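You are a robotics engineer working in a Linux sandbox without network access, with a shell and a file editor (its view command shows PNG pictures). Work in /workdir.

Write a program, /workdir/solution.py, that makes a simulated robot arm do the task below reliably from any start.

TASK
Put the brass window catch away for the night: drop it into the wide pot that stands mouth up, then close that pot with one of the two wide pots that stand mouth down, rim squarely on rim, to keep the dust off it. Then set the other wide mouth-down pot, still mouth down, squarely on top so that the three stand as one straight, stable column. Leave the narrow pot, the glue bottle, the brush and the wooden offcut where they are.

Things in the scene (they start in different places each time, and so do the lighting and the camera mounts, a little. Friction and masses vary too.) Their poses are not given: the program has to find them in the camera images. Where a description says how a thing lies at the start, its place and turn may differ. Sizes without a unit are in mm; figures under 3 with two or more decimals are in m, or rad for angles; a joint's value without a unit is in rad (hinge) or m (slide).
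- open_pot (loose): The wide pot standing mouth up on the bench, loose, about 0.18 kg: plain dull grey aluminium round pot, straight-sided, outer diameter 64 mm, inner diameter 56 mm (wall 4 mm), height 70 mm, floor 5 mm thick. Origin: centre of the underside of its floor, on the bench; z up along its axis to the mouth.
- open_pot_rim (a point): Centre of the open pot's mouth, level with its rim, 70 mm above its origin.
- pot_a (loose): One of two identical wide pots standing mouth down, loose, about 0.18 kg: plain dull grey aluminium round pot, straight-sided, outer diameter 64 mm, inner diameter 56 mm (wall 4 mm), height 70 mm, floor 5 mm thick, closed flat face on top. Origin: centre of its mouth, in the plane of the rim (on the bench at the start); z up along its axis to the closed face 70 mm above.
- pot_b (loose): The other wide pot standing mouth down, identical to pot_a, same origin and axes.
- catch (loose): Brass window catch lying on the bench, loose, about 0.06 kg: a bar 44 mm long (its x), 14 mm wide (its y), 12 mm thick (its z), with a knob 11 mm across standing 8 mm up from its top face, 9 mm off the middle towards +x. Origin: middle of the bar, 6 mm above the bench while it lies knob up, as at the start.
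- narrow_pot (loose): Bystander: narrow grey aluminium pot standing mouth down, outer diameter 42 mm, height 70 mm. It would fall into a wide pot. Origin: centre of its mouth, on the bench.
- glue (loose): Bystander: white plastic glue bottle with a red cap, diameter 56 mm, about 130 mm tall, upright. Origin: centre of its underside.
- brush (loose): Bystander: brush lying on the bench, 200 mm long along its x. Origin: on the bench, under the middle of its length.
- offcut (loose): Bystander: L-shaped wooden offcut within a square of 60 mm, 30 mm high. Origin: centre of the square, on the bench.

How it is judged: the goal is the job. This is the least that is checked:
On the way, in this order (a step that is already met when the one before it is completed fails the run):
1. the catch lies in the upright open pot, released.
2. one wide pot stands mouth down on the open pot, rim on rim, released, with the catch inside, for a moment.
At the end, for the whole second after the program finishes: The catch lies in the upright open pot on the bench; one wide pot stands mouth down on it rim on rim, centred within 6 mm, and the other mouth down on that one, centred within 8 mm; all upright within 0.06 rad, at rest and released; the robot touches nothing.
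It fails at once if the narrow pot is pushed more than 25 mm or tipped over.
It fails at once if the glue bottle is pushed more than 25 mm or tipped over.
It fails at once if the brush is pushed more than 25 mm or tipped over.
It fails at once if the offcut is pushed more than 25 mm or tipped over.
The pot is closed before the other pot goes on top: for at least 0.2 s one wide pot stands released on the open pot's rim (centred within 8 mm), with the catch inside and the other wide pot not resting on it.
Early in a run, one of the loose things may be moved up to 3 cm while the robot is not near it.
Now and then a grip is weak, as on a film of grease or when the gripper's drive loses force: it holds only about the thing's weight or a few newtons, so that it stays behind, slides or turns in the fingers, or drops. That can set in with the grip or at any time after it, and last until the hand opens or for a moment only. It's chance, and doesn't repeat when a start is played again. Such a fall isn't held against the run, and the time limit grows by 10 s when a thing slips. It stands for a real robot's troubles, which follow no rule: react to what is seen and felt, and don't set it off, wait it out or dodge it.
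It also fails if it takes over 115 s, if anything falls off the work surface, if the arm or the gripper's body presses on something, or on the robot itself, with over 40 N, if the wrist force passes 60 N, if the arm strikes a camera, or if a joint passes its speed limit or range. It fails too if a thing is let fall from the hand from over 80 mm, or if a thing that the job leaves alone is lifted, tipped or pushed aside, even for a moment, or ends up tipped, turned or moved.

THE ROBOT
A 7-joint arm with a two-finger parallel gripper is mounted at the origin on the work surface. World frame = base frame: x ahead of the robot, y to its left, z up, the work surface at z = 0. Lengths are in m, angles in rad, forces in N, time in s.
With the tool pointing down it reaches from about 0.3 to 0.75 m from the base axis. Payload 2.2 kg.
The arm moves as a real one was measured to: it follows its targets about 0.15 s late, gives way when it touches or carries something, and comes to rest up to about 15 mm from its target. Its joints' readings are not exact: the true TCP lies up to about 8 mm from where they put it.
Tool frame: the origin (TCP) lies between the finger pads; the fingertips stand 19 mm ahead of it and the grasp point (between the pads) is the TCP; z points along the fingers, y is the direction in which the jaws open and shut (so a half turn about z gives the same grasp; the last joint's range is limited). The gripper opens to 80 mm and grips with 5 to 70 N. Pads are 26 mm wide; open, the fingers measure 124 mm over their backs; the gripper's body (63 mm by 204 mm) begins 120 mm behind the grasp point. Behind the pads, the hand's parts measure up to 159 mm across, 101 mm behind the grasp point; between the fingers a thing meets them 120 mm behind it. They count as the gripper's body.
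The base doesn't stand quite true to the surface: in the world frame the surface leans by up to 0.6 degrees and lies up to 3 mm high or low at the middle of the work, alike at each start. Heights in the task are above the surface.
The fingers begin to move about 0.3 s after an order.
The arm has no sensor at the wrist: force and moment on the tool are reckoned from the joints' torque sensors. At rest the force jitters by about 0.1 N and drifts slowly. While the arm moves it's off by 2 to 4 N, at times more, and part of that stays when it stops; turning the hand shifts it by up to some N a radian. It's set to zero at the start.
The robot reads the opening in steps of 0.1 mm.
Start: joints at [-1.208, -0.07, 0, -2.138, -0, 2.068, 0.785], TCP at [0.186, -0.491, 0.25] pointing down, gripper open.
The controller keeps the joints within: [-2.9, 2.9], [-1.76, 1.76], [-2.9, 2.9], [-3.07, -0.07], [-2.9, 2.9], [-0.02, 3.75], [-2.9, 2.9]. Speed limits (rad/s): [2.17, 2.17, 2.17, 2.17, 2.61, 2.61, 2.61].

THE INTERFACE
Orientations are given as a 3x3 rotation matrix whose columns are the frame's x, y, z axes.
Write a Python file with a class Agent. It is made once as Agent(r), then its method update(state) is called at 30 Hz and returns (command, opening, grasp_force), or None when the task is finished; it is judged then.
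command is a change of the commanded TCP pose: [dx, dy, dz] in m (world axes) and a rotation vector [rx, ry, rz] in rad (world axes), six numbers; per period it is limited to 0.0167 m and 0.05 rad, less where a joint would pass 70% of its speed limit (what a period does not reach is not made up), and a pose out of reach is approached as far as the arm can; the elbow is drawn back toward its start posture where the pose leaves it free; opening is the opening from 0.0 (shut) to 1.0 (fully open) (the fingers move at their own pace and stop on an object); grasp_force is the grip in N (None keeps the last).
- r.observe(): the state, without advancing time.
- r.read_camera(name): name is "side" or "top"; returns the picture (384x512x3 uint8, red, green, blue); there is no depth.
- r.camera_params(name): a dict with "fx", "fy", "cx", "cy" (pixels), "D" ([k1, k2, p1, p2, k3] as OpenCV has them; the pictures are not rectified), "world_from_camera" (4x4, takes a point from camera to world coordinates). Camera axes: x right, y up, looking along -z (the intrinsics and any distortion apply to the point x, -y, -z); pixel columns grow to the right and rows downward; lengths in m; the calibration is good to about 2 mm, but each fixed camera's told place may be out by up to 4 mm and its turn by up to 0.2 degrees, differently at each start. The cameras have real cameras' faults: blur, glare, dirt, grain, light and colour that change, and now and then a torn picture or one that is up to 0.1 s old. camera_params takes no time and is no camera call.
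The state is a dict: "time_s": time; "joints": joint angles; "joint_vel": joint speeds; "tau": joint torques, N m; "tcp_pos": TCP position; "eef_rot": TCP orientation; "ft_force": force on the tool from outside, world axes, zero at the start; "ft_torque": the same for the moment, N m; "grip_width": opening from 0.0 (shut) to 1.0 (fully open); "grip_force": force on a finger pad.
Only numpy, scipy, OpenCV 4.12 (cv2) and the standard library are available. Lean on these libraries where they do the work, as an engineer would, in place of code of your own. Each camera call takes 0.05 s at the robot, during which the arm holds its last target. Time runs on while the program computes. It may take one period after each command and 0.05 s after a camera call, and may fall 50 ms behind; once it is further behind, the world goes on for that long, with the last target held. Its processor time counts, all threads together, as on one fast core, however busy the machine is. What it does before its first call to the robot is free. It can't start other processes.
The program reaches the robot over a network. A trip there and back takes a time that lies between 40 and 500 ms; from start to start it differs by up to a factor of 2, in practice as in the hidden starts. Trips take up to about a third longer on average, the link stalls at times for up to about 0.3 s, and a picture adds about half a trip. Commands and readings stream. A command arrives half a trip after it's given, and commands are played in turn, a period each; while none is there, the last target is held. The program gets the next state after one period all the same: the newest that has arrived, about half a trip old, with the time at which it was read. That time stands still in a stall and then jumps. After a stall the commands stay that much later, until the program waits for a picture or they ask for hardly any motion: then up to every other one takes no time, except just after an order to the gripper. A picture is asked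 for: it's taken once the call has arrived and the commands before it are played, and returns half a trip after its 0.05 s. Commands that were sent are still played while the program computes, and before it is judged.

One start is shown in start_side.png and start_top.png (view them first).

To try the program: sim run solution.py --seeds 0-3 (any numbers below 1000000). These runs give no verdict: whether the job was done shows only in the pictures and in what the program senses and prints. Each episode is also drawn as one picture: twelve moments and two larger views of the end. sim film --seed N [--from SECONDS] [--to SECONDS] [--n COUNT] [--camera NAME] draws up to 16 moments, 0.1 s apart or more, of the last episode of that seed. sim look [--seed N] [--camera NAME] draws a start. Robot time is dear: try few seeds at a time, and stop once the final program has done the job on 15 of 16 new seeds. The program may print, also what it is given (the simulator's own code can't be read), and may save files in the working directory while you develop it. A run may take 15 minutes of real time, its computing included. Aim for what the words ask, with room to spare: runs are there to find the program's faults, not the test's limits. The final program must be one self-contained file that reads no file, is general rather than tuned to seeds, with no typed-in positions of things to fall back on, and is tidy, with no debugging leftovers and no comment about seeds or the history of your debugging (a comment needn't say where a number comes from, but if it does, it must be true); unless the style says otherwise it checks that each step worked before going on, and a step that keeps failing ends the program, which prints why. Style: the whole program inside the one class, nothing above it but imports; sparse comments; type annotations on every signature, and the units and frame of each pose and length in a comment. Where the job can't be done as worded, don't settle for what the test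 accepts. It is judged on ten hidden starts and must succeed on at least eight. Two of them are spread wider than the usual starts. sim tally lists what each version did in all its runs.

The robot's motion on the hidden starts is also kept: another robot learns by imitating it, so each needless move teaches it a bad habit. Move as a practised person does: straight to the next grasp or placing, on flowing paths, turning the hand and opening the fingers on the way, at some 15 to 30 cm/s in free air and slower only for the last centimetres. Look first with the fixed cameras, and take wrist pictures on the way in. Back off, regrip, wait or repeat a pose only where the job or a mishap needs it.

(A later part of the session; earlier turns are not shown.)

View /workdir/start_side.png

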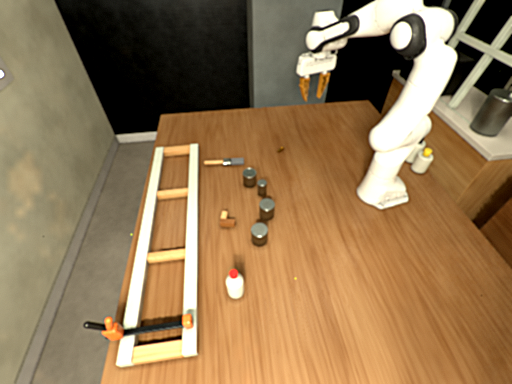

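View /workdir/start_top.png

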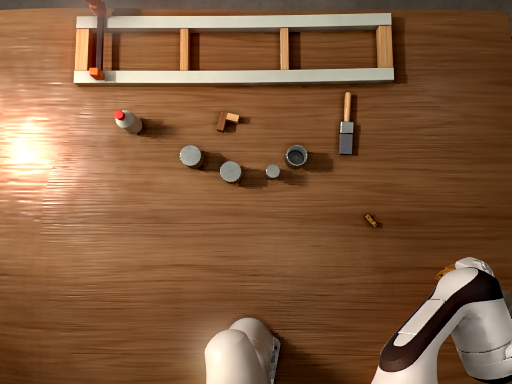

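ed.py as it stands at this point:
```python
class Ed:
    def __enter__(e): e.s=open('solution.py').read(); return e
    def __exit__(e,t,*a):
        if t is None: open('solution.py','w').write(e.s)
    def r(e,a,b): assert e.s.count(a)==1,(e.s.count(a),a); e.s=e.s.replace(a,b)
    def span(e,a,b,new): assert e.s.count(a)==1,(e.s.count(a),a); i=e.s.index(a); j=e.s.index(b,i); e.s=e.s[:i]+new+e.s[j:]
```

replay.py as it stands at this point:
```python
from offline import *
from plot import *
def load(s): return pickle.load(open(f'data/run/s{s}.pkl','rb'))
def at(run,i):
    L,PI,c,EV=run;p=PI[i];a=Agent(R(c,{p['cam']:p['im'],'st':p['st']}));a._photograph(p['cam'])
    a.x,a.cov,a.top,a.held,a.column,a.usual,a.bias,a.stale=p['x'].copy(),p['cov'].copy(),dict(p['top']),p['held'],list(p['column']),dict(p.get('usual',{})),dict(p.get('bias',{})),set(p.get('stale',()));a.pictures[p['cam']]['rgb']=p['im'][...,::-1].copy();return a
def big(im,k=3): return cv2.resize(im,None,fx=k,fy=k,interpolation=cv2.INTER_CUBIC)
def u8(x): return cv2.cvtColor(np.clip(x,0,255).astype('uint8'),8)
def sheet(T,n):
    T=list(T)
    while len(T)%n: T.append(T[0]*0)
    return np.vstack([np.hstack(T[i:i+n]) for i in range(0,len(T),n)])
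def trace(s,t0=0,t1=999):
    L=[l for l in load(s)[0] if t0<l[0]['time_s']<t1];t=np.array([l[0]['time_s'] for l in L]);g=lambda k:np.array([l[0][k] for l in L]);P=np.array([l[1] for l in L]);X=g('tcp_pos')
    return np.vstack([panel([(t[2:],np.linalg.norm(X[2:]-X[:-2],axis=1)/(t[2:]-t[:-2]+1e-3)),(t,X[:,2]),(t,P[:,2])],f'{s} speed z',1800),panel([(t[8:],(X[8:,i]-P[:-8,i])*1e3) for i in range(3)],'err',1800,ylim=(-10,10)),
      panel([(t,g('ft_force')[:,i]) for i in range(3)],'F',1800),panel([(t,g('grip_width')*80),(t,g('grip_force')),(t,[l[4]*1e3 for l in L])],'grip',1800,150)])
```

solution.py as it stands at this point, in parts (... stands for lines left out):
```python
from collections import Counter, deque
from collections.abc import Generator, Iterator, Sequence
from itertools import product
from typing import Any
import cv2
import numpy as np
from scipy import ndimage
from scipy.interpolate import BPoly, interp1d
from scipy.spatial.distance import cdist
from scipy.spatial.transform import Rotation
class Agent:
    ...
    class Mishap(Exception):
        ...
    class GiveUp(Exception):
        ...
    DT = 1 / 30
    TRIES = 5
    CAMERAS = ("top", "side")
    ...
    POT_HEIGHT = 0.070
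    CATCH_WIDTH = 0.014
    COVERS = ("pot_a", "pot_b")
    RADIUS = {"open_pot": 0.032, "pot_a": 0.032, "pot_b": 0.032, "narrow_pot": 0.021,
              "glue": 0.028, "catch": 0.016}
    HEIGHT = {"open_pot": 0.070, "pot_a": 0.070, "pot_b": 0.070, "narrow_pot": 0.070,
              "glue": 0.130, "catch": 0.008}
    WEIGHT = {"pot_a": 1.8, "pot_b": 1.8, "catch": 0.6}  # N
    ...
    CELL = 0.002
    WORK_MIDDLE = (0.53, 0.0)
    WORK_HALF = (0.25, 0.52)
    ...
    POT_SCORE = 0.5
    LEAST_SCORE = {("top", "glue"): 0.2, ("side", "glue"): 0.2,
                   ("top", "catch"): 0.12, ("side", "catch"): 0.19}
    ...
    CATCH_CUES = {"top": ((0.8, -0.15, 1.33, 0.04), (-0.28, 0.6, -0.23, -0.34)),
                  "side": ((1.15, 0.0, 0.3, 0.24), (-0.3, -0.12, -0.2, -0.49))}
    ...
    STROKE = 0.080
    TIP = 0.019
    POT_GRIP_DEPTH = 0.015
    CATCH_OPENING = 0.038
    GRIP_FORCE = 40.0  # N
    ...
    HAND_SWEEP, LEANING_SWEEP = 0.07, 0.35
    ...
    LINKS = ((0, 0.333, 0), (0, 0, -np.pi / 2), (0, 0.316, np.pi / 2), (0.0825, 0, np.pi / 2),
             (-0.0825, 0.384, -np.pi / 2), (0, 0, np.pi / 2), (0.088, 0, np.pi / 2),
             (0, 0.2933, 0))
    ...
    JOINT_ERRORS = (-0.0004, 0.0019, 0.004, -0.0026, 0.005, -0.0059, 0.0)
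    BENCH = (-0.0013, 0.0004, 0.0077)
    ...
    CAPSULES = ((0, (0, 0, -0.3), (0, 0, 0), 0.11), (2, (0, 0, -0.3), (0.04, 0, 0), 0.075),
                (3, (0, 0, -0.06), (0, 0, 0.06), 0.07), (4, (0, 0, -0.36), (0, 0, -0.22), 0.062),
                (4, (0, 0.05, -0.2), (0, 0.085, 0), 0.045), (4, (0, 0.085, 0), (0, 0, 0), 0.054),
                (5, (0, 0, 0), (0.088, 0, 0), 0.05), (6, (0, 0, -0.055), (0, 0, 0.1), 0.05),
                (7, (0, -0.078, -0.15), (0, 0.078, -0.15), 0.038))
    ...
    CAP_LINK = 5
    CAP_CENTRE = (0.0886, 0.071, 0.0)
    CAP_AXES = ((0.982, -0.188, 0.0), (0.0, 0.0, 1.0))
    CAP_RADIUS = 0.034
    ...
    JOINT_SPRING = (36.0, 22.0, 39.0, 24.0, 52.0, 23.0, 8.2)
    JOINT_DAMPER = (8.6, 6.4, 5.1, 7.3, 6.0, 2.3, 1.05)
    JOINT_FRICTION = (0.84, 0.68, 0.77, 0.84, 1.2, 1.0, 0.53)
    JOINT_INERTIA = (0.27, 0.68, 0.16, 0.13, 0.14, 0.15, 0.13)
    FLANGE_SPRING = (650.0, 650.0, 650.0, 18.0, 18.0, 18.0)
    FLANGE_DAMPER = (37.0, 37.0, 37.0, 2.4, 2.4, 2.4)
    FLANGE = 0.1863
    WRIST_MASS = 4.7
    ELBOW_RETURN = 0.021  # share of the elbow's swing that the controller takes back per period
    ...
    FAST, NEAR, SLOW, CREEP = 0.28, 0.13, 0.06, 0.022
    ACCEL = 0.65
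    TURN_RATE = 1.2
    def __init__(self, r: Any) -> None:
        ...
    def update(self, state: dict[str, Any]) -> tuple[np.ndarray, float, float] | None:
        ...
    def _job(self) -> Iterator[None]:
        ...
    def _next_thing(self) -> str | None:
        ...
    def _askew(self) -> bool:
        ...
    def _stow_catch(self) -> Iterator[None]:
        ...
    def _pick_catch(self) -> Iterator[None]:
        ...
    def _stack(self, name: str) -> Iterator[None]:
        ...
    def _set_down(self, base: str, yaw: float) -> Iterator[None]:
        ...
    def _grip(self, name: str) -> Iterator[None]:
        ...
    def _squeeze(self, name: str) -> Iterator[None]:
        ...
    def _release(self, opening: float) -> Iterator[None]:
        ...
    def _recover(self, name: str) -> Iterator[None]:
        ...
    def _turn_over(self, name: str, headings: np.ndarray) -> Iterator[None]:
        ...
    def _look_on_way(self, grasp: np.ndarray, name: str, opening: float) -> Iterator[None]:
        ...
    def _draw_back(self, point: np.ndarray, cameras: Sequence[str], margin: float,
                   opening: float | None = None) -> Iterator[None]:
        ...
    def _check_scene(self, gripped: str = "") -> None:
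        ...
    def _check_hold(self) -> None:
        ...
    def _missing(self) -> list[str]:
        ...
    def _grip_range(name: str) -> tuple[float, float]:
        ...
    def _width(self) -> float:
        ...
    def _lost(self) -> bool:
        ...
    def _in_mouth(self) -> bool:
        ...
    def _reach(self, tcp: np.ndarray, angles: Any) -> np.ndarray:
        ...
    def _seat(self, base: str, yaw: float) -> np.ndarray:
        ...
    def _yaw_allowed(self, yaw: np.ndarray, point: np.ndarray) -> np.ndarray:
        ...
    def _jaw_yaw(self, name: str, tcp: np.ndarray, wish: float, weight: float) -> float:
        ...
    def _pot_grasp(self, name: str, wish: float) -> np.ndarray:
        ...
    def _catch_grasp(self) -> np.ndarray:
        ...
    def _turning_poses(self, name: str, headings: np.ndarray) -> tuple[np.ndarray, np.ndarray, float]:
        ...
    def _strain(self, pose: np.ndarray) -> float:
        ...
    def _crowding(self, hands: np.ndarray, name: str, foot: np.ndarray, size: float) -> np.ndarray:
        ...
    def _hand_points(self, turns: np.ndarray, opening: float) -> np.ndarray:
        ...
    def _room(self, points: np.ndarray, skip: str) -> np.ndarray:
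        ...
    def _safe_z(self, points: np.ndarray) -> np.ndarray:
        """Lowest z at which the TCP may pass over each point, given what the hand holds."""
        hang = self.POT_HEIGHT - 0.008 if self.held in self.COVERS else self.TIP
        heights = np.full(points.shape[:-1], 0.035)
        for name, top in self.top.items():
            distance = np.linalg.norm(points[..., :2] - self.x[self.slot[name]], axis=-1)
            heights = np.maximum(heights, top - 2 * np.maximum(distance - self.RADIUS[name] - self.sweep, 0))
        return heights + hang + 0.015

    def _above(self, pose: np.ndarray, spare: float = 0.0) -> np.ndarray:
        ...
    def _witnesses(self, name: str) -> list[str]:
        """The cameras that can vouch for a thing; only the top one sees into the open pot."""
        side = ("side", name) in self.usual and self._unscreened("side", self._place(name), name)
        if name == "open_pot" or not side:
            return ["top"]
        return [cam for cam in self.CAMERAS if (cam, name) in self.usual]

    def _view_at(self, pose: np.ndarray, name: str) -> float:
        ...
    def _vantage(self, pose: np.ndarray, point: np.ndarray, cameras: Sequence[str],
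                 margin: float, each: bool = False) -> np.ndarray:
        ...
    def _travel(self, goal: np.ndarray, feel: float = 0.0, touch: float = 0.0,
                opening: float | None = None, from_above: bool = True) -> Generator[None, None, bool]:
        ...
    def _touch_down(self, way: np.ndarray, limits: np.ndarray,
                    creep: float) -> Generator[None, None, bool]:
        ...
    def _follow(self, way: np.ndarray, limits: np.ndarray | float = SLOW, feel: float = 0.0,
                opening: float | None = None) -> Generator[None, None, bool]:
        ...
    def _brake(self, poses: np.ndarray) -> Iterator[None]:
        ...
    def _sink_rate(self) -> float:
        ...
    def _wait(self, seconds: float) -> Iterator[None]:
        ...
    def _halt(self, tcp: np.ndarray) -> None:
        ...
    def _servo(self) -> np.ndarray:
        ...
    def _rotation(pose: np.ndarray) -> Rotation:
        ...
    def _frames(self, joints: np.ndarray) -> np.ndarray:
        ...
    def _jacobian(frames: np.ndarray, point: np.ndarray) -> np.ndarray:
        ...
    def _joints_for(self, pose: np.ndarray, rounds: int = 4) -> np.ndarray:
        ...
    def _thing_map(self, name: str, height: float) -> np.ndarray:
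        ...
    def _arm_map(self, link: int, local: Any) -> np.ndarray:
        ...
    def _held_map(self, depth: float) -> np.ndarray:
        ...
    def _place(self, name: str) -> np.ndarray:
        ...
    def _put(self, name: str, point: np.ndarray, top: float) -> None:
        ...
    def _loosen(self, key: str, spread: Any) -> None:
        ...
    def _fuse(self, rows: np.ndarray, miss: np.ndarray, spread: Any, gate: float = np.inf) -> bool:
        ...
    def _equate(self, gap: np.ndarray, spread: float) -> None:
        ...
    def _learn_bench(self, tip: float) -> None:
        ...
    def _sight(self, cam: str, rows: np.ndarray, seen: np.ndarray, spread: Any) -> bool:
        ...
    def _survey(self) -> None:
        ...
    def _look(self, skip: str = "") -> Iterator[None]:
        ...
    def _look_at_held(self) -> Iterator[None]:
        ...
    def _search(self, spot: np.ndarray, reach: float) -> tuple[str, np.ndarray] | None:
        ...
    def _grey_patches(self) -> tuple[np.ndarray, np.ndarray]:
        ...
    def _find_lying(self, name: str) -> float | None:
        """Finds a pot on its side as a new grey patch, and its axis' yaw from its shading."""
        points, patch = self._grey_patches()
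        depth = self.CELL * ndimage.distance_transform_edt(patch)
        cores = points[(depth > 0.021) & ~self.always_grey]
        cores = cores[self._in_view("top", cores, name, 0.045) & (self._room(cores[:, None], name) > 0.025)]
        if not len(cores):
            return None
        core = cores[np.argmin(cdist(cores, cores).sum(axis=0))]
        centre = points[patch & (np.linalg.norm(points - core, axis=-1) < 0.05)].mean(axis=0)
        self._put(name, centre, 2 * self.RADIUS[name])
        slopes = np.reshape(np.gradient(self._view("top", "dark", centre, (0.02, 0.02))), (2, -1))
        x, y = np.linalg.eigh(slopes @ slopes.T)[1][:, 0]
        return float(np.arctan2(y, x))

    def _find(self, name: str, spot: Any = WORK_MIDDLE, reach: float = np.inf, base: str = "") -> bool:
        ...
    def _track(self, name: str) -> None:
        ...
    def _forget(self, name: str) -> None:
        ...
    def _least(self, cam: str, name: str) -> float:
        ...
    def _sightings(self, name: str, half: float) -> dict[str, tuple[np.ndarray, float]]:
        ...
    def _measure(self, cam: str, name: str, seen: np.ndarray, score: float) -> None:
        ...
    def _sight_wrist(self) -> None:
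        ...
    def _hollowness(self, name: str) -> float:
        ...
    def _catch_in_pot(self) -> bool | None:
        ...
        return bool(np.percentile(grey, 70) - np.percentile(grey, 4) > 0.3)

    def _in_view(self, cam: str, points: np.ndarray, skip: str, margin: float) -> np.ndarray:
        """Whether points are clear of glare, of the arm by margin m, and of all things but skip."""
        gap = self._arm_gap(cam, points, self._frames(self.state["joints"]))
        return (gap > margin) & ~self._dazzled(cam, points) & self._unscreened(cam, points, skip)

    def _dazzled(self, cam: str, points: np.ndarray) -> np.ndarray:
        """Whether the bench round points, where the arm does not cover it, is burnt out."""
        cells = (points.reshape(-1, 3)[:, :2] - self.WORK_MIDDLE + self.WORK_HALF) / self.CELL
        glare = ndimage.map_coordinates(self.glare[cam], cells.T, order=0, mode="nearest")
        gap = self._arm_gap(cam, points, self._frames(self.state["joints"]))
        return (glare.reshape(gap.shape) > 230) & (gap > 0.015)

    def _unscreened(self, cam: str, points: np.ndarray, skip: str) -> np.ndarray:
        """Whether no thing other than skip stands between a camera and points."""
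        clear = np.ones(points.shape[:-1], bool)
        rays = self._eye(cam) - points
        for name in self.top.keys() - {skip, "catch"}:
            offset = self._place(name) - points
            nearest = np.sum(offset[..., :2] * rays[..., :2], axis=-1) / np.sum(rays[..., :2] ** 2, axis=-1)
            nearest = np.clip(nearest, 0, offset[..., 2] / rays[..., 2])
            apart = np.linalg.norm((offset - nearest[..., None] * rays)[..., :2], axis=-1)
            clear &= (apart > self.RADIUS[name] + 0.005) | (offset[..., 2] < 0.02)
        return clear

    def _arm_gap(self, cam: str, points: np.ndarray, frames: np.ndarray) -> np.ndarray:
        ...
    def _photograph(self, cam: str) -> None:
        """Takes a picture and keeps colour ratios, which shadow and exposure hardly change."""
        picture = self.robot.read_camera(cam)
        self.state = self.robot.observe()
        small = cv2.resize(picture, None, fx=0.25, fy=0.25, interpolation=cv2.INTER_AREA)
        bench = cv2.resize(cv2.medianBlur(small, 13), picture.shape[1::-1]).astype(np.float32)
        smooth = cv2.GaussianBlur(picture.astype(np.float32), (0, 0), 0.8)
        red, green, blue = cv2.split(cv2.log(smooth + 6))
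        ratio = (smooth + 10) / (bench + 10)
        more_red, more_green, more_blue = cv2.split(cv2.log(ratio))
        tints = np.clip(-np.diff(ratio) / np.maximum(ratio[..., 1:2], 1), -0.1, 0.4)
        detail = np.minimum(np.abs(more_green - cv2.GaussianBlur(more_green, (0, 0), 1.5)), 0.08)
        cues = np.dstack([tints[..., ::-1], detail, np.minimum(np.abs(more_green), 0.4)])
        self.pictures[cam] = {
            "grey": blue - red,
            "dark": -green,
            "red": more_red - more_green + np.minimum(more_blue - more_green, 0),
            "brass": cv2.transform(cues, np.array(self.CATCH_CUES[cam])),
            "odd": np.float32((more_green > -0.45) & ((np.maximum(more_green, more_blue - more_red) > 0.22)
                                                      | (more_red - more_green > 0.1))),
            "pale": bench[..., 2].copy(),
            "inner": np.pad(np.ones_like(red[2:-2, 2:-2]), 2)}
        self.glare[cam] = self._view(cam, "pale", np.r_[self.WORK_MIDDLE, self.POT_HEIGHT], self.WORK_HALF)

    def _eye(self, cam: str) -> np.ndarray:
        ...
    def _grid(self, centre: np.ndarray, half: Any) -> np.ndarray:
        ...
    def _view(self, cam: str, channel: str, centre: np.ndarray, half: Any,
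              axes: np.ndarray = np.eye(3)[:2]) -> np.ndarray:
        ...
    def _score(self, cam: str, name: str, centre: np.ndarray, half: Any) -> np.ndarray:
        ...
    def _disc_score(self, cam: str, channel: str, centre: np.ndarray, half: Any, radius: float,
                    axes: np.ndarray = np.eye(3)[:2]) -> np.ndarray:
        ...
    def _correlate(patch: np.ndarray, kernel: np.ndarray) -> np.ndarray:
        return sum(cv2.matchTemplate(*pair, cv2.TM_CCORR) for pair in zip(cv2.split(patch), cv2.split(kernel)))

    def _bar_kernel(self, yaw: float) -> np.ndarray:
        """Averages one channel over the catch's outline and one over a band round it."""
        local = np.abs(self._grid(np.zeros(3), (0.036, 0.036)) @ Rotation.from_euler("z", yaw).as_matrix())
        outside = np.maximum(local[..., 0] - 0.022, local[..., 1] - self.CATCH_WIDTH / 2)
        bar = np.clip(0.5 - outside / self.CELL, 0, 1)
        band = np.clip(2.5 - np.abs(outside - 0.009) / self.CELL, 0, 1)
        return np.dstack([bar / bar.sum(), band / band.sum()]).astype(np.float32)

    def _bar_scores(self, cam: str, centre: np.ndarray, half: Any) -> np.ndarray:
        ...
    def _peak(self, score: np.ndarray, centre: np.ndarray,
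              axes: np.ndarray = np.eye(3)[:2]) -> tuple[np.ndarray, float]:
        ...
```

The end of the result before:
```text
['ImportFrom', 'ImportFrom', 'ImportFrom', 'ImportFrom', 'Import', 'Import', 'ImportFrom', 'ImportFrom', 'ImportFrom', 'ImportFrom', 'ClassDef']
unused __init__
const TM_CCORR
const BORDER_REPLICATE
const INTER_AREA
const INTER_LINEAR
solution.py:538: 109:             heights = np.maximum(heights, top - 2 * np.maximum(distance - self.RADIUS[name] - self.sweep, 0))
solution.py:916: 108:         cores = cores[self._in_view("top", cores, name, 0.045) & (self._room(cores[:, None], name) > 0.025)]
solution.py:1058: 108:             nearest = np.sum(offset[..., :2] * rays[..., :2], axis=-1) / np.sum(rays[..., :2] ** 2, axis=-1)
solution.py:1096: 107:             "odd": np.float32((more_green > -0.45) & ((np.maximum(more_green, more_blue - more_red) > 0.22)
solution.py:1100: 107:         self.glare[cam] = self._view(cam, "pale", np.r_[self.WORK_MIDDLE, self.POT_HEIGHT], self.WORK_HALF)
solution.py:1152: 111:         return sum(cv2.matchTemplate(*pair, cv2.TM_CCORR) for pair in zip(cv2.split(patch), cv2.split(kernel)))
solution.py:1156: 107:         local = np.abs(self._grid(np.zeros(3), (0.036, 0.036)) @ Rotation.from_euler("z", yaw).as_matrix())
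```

```bash
cd /workdir && python3 - <<'E'
from ed import Ed
with Ed() as e:
    e.r('''            heights = np.maximum(heights, top - 2 * np.maximum(distance - self.RADIUS[name] - self.sweep, 0))
''','''            beyond = np.maximum(distance - self.RADIUS[name] - self.sweep, 0)
            heights = np.maximum(heights, top - 2 * beyond)
''')
    e.r('''        cores = cores[self._in_view("top", cores, name, 0.045) & (self._room(cores[:, None], name) > 0.025)]
''','''        apart = self._room(cores[:, None], name) > 0.025
        cores = cores[apart & self._in_view("top", cores, name, 0.045)]
''')
    e.r('''            nearest = np.sum(offset[..., :2] * rays[..., :2], axis=-1) / np.sum(rays[..., :2] ** 2, axis=-1)
''','''            nearest = (offset * rays)[..., :2].sum(axis=-1) / (rays ** 2)[..., :2].sum(axis=-1)
''')
    e.r('''            "odd": np.float32((more_green > -0.45) & ((np.maximum(more_green, more_blue - more_red) > 0.22)
                                                      | (more_red - more_green > 0.1))),
''','''            "odd": np.float32(odd & (more_green > -0.45)),
''')
    e.r('''        self.pictures[cam] = {
''','''        odd = (np.maximum(more_green, more_blue - more_red) > 0.22) | (more_red - more_green > 0.1)
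        self.pictures[cam] = {
''')
    e.r('''        self.glare[cam] = self._view(cam, "pale", np.r_[self.WORK_MIDDLE, self.POT_HEIGHT], self.WORK_HALF)
''','''        middle = np.r_[self.WORK_MIDDLE, self.POT_HEIGHT]
        self.glare[cam] = self._view(cam, "pale", middle, self.WORK_HALF)
''')
    e.r('''        return sum(cv2.matchTemplate(*pair, cv2.TM_CCORR) for pair in zip(cv2.split(patch), cv2.split(kernel)))
''','''        pairs = zip(cv2.split(patch), cv2.split(kernel))
        return sum(cv2.matchTemplate(*pair, cv2.TM_CCORR) for pair in pairs)
''')
    e.r('''        local = np.abs(self._grid(np.zeros(3), (0.036, 0.036)) @ Rotation.from_euler("z", yaw).as_matrix())
''','''        turn = Rotation.from_euler("z", yaw).as_matrix()
        local = np.abs(self._grid(np.zeros(3), (0.036, 0.036)) @ turn)
''')
E
python3 -c "import solution" && sim run solution.py --seeds 200-203 | tee -a data/final.log
```

```text
seed 200: ran (33.96 s, 0.49 s of it while the program computed)
  peaks (forces smoothed over 0.04 s; joint_speed as a share of its limit): {'wrist_N': 8.06, 'joint_speed': 0.54}
  printed:
    Recovering: catch is not where it was
    Done: the catch is shut in and the column stands.
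seed 201: ran (30.27 s, 0.33 s of it while the program computed)
  peaks (forces smoothed over 0.04 s; joint_speed as a share of its limit): {'wrist_N': 14.76, 'joint_speed': 0.47}
  printed:
    Done: the catch is shut in and the column stands.
seed 202: ran (30.31 s, 0.38 s of it while the program computed)
  peaks (forces smoothed over 0.04 s; joint_speed as a share of its limit): {'wrist_N': 7.45, 'joint_speed': 0.32}
  printed:
    Done: the catch is shut in and the column stands.
seed 203: ran (31.22 s, 0.48 s of it while the program computed)
  peaks (forces smoothed over 0.04 s; joint_speed as a share of its limit): {'wrist_N': 8.27, 'joint_speed': 0.51}
  printed:
    Recovering: catch is not where it was
    Done: the catch is shut in and the column stands.
seed 200 drawn, picture: /workdir/pics/film_44_200.png
seed 201 drawn, picture: /workdir/pics/film_44_201.png
seed 202 drawn, picture: /workdir/pics/film_44_202.png
seed 203 drawn, picture: /workdir/pics/film_44_203.png
4 run
```

View /workdir/pics/film_44_200.png

```bash
cd /workdir && sim film --seed 200 --from 0 --to 11 --n 12 --camera top; sim film --seed 203 --from 0 --to 11 --n 12 --camera top
```

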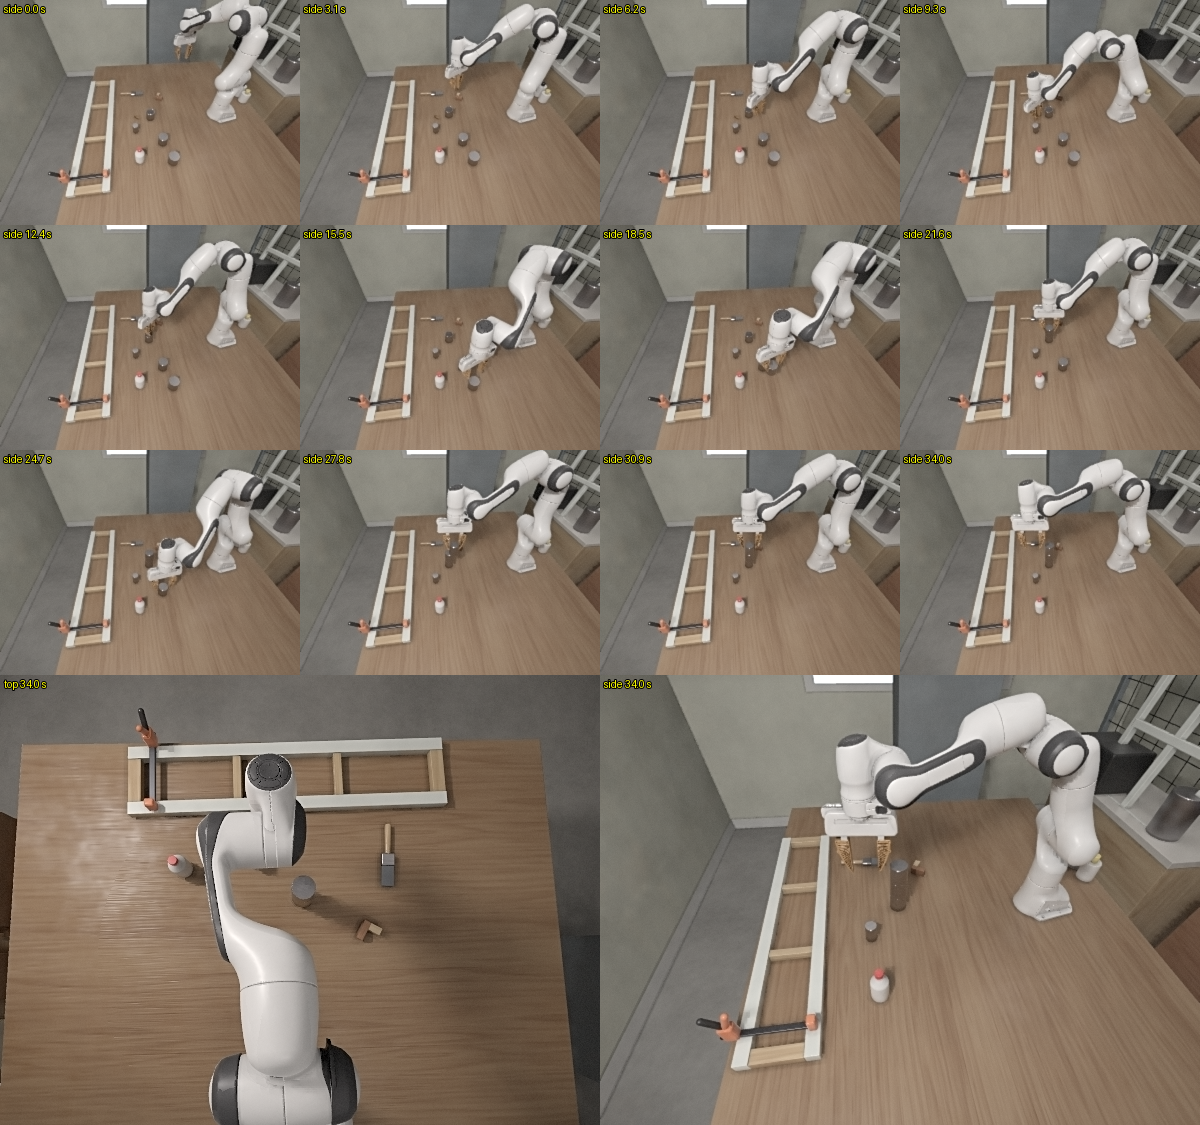

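```text
picture: /workdir/pics/part_1_200.png
picture: /workdir/pics/part_2_203.png
```

View /workdir/pics/part_1_200.png

View /workdir/pics/part_2_203.png

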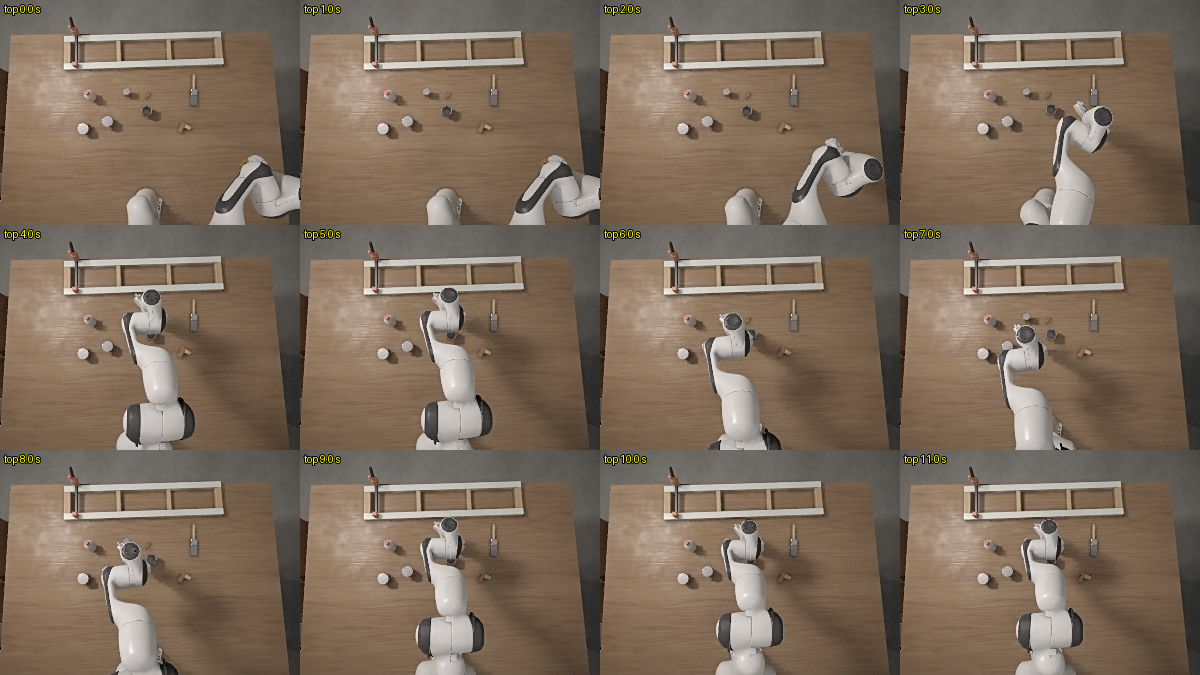

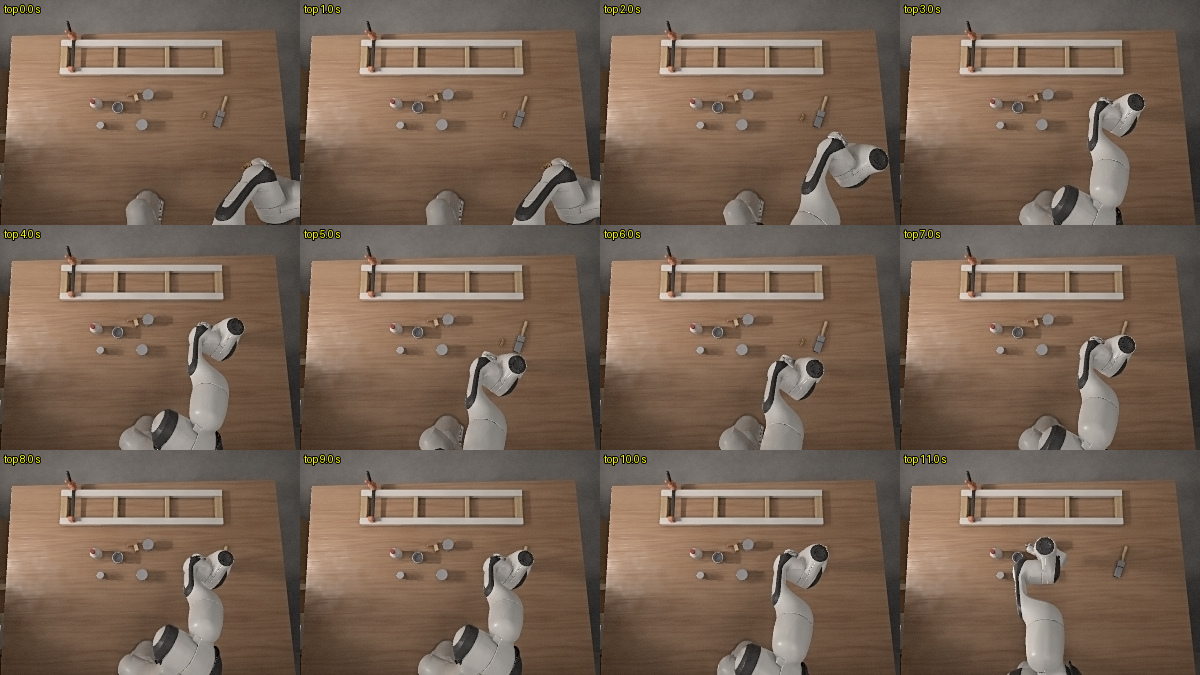

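```bash
cd /workdir && cat > firstlook.py <<'E'

Dev = Agent
class Agent(Dev):
    def _check_scene(s, gripped=""):
        raise s.GiveUp("probe ends after the first look")
E
cat solution.py tail.py firstlook.py > devl.py
for s in 200 203; do sim run devl.py --seeds $s | tee /tmp/out; awk '/^seed [0-9]+:/{s=$2;sub(":","",s)} $2=="log"{system("mv data/run/"$3".pkl data/run/s"s".pkl")}' /tmp/out; done
cat > catchlook.py <<'E'
from replay import *
T=[]
for s in (1,2,3,4,5,6,7,8,9,11,13,76,78,200,203):
    run=load(s); idx=[i for i,p in enumerate(run[1]) if p['cam']=='side']
    i1=[i for i in idx if 'catch' in run[1][i]['top']][0]; i0=idx[idx.index(i1)-1]
    b=at(run,i1); a=at(run,i0); a.x,a.top,a.bias=b.x,b.top,b.bias
    c=b._place('catch'); o=c+b.bias.get(('side','catch'),0); out=[]
    for z in (a,b):
        for h in (.012,.042):
            p,sc=z._peak(z._score('side','catch',o,(h,h)),c); out.append('%.2f@%2.0f'%(sc,np.linalg.norm(p-c)*1e3))
        t=big(z._view('side','rgb',o,(.06,.06)),3); cv2.putText(t,str(s),(2,14),0,.5,(0,255,255)); T.append(t)
    print(s,'usual %.2f'%b.usual.get(('side','catch'),0),*out)
cv2.imwrite('/tmp/c.png',sheet(T,8))
E
python3 catchlook.py
```

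View /tmp/c.png

```text
seed 200: ran (6.37 s, 0.35 s of it while the program computed)
  peaks (forces smoothed over 0.04 s; joint_speed as a share of its limit): {'wrist_N': 1.4, 'joint_speed': 0.27}
  printed:
    4.5   sight top arm [-1.1  0.8] sd0.8 
    4.9   MOVED open_pot [ 10.2 -31.2  -0.2] {'side': 0.28}
    4.9   GONE catch {'side': -0.03}
    Giving up: probe ends after the first look
    4.9 log 0.37390 dq [-0.1  2.   4.2 -2.9  4.9 -5.9  0. ] bench [-2.5  0.2  6.4] trim [-0. -0.  0. -0. -0.  0.]
seed 200 drawn, picture: /workdir/pics/film_45_200.png
1 run
seed 203: ran (5.25 s, 0.36 s of it while the program computed)
  peaks (forces smoothed over 0.04 s; joint_speed as a share of its limit): {'wrist_N': 1.37, 'joint_speed': 0.24}
  printed:
    3.4   sight top arm [-0.9  1.9] sd0.8 
    3.8   GONE catch {'side': -0.05}
    Giving up: probe ends after the first look
    3.8 log 0.38473 dq [-0.2  2.1  4.2 -3.   5.  -5.9  0. ] bench [-0.8  0.9  7.8] trim [ 0. -0.  0. -0. -0.  0.]
seed 203 drawn, picture: /workdir/pics/film_46_203.png
1 run
1 usual 0.00 0.12@ 1 0.12@ 1 0.13@ 2 0.13@ 2
2 usual 0.00 0.29@ 6 0.29@ 6 0.29@ 6 0.29@ 6
3 usual 0.00 0.39@ 6 0.39@ 6 0.29@ 3 0.29@ 3
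4 usual 0.00 -0.05@15 0.08@31 -0.09@15 0.09@58
5 usual 0.00 0.30@ 1 0.30@ 1 0.31@ 1 0.31@ 1
6 usual 0.30 0.28@ 1 0.28@ 1 0.30@ 1 0.30@ 1
7 usual 0.00 0.15@ 9 0.15@ 9 0.15@11 0.15@12
8 usual 0.23 0.25@ 2 0.25@ 2 0.23@12 0.26@18
9 usual 0.37 0.32@ 2 0.32@ 2 0.33@ 2 0.33@ 2
11 usual 0.35 0.35@ 0 0.35@ 0 0.23@14 0.36@22
13 usual 0.17 0.17@ 0 0.17@ 0 0.01@13 0.03@19
76 usual 0.27 0.27@ 0 0.27@ 0 0.28@ 2 0.28@ 2
78 usual 0.34 0.34@ 0 0.34@ 0 0.31@16 0.35@23
200 usual 0.27 0.27@ 0 0.27@ 0 -0.03@14 0.04@42
203 usual 0.23 0.23@ 0 0.23@ 0 -0.04@14 0.01@51
```

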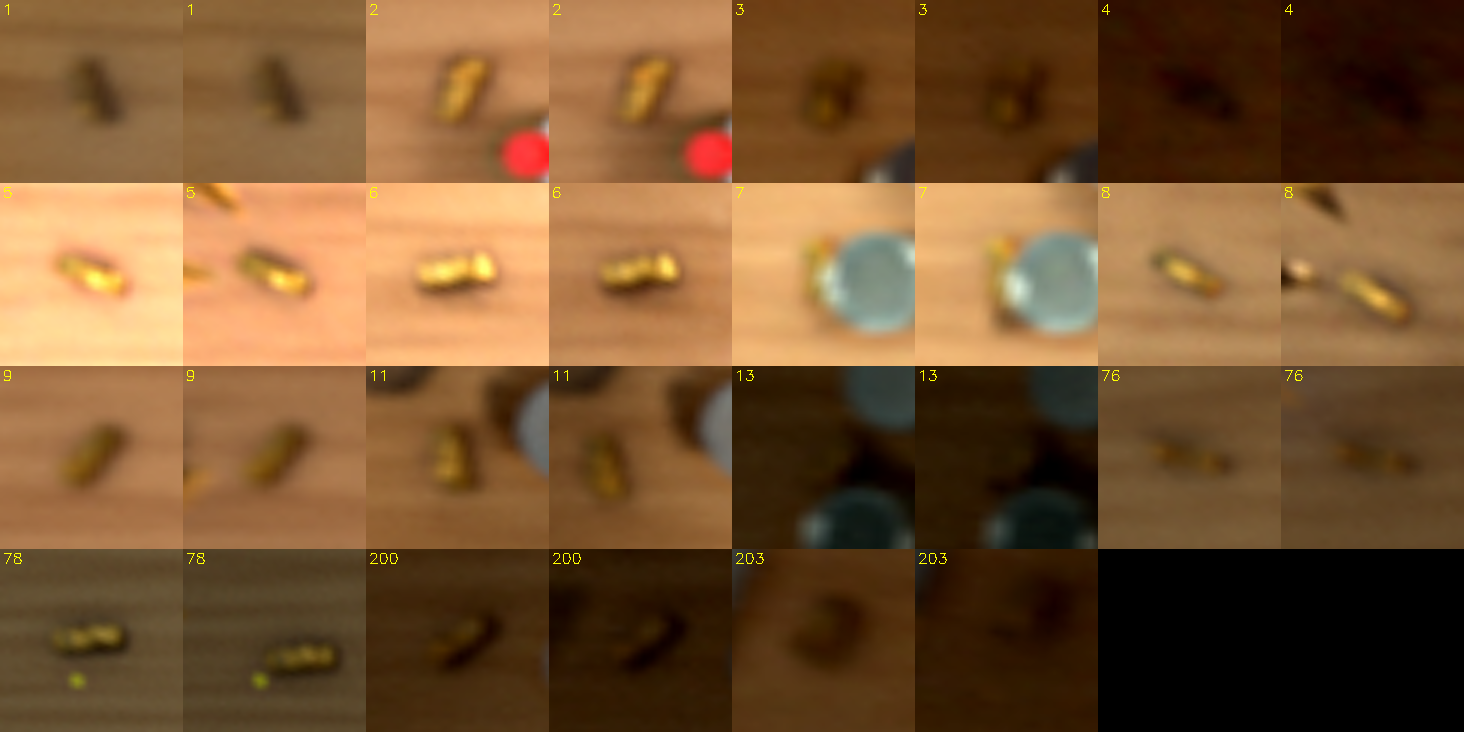

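```bash
cd /workdir && python3 - <<'E'
from ed import Ed
with Ed() as e:
    e.span('''    def _dazzled(self''','''    def _unscreened''','''    def _blue_level(self, cam: str, points: np.ndarray) -> np.ndarray:
        """How bright, from 0 to 255, the bench round points is in a picture's blue channel."""
        cells = (points.reshape(-1, 3)[:, :2] - self.WORK_MIDDLE + self.WORK_HALF) / self.CELL
        levels = ndimage.map_coordinates(self.glare[cam], cells.T, order=0, mode="nearest")
        return levels.reshape(points.shape[:-1])

    def _dazzled(self, cam: str, points: np.ndarray) -> np.ndarray:
        """Whether the bench round points, where the arm does not cover it, is burnt out."""
        gap = self._arm_gap(cam, points, self._frames(self.state["joints"]))
        return (self._blue_level(cam, points) > 230) & (gap > 0.015)

''')
    e.span('''        side = ("side", name) in self.usual and''','''            return ["top"]''','''        place = self._place(name)
        side = ("side", name) in self.usual and self._unscreened("side", place, name)
        # In a dim side picture, the hand's shadow would take the colour out of the catch.
        dim = name == "catch" and self._blue_level("side", place) < 35
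        if name == "open_pot" or dim or not side:
''')
E
python3 - <<'E'
from replay import *
np.set_printoptions(precision=3,suppress=True)
for s in (6,8,9,11,13,76,78,200,203):
    run=load(s); idx=[i for i,p in enumerate(run[1]) if p['cam']=='side']
    i1=[i for i in idx if 'catch' in run[1][i]['top']][0]; i0=idx[idx.index(i1)-1]
    b=at(run,i1); a=at(run,i0); a.x,a.top,a.bias,a.usual=b.x,b.top,b.bias,b.usual
    c=a._place('catch'); w=a._witnesses('catch')
    g=np.r_[c,b.pose[3],0,0]; v=a._vantage(a._above(g,.025),c,w,.025)
    print(s,'blue %.0f -> %.0f'%(a._blue_level('side',c),b._blue_level('side',c)),w,('top','catch') in a.usual,c[:2],(v-g)[:2])
E
```

```text
6 blue 116 -> 82 ['top', 'side'] True [0.354 0.292] [0. 0.]
8 blue 87 -> 72 ['top', 'side'] True [0.385 0.256] [0. 0.]
9 blue 75 -> 68 ['top', 'side'] True [ 0.666 -0.132] [-0.043 -0.025]
11 blue 56 -> 38 ['side'] False [0.578 0.032] [0. 0.]
13 blue 4 -> 0 ['top'] True [ 0.543 -0.185] [-0.156 -0.09 ]
76 blue 45 -> 37 ['top', 'side'] True [ 0.44  -0.108] [0. 0.]
78 blue 47 -> 38 ['top', 'side'] True [0.443 0.368] [-0.025 -0.043]
200 blue 10 -> 1 ['top'] True [ 0.631 -0.026] [-0.09  -0.156]
203 blue 14 -> 2 ['top'] True [ 0.507 -0.356] [-0.113 -0.065]
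```

```bash
cd /workdir && cp solution.py data/final_v2.py && md5sum solution.py && sim run solution.py --seeds 204-207 | tee -a data/final2.log
```

```text
eb9c2f1db3605e4c40dd34b6627d0577  solution.py
seed 204: ran (31.62 s, 0.41 s of it while the program computed)
  peaks (forces smoothed over 0.04 s; joint_speed as a share of its limit): {'wrist_N': 9.74, 'joint_speed': 0.34}
  printed:
    Done: the catch is shut in and the column stands.
seed 205: ran (29.02 s, 0.46 s of it while the program computed)
  peaks (forces smoothed over 0.04 s; joint_speed as a share of its limit): {'wrist_N': 11.65, 'joint_speed': 0.47}
  printed:
    Done: the catch is shut in and the column stands.
seed 206: ran (27.7 s, 0.42 s of it while the program computed)
  peaks (forces smoothed over 0.04 s; joint_speed as a share of its limit): {'wrist_N': 7.43, 'joint_speed': 0.46}
  printed:
    Done: the catch is shut in and the column stands.
seed 207: ran (31.18 s, 0.47 s of it while the program computed)
  peaks (forces smoothed over 0.04 s; joint_speed as a share of its limit): {'wrist_N': 10.02, 'joint_speed': 0.54}
  printed:
    Done: the catch is shut in and the column stands.
seed 204 drawn, picture: /workdir/pics/film_50_204.png
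seed 205 drawn, picture: /workdir/pics/film_50_205.png
seed 206 drawn, picture: /workdir/pics/film_50_206.png
seed 207 drawn, picture: /workdir/pics/film_50_207.png
4 run
```

```bash
cd /workdir && cat > ends.py <<'E'
import cv2,sys,glob,numpy as np
rows=[]
for s in sys.argv[1:]:
    f=max(glob.glob(f'pics/film_*_{s}.png'),key=lambda p:int(p.split('_')[1])); im=cv2.imread(f)
    z=lambda a,w:cv2.resize(a,(w,390),interpolation=cv2.INTER_CUBIC)
    a,b=im[60:210,90:240],im[510:660,990:1140]
    r=np.hstack([z(a,390),z(im[795:1095,780:1080],390),z(np.clip(cv2.absdiff(a,b)*3.,0,255).astype('uint8'),390),z(im[760:1030,110:490],550)])
    cv2.putText(r,s,(4,24),0,.8,(0,255,255),2); rows.append(r)
cv2.imwrite('/tmp/ends.png',np.vstack(rows))
E
python3 ends.py 204 205 206 207
```

View /tmp/ends.png

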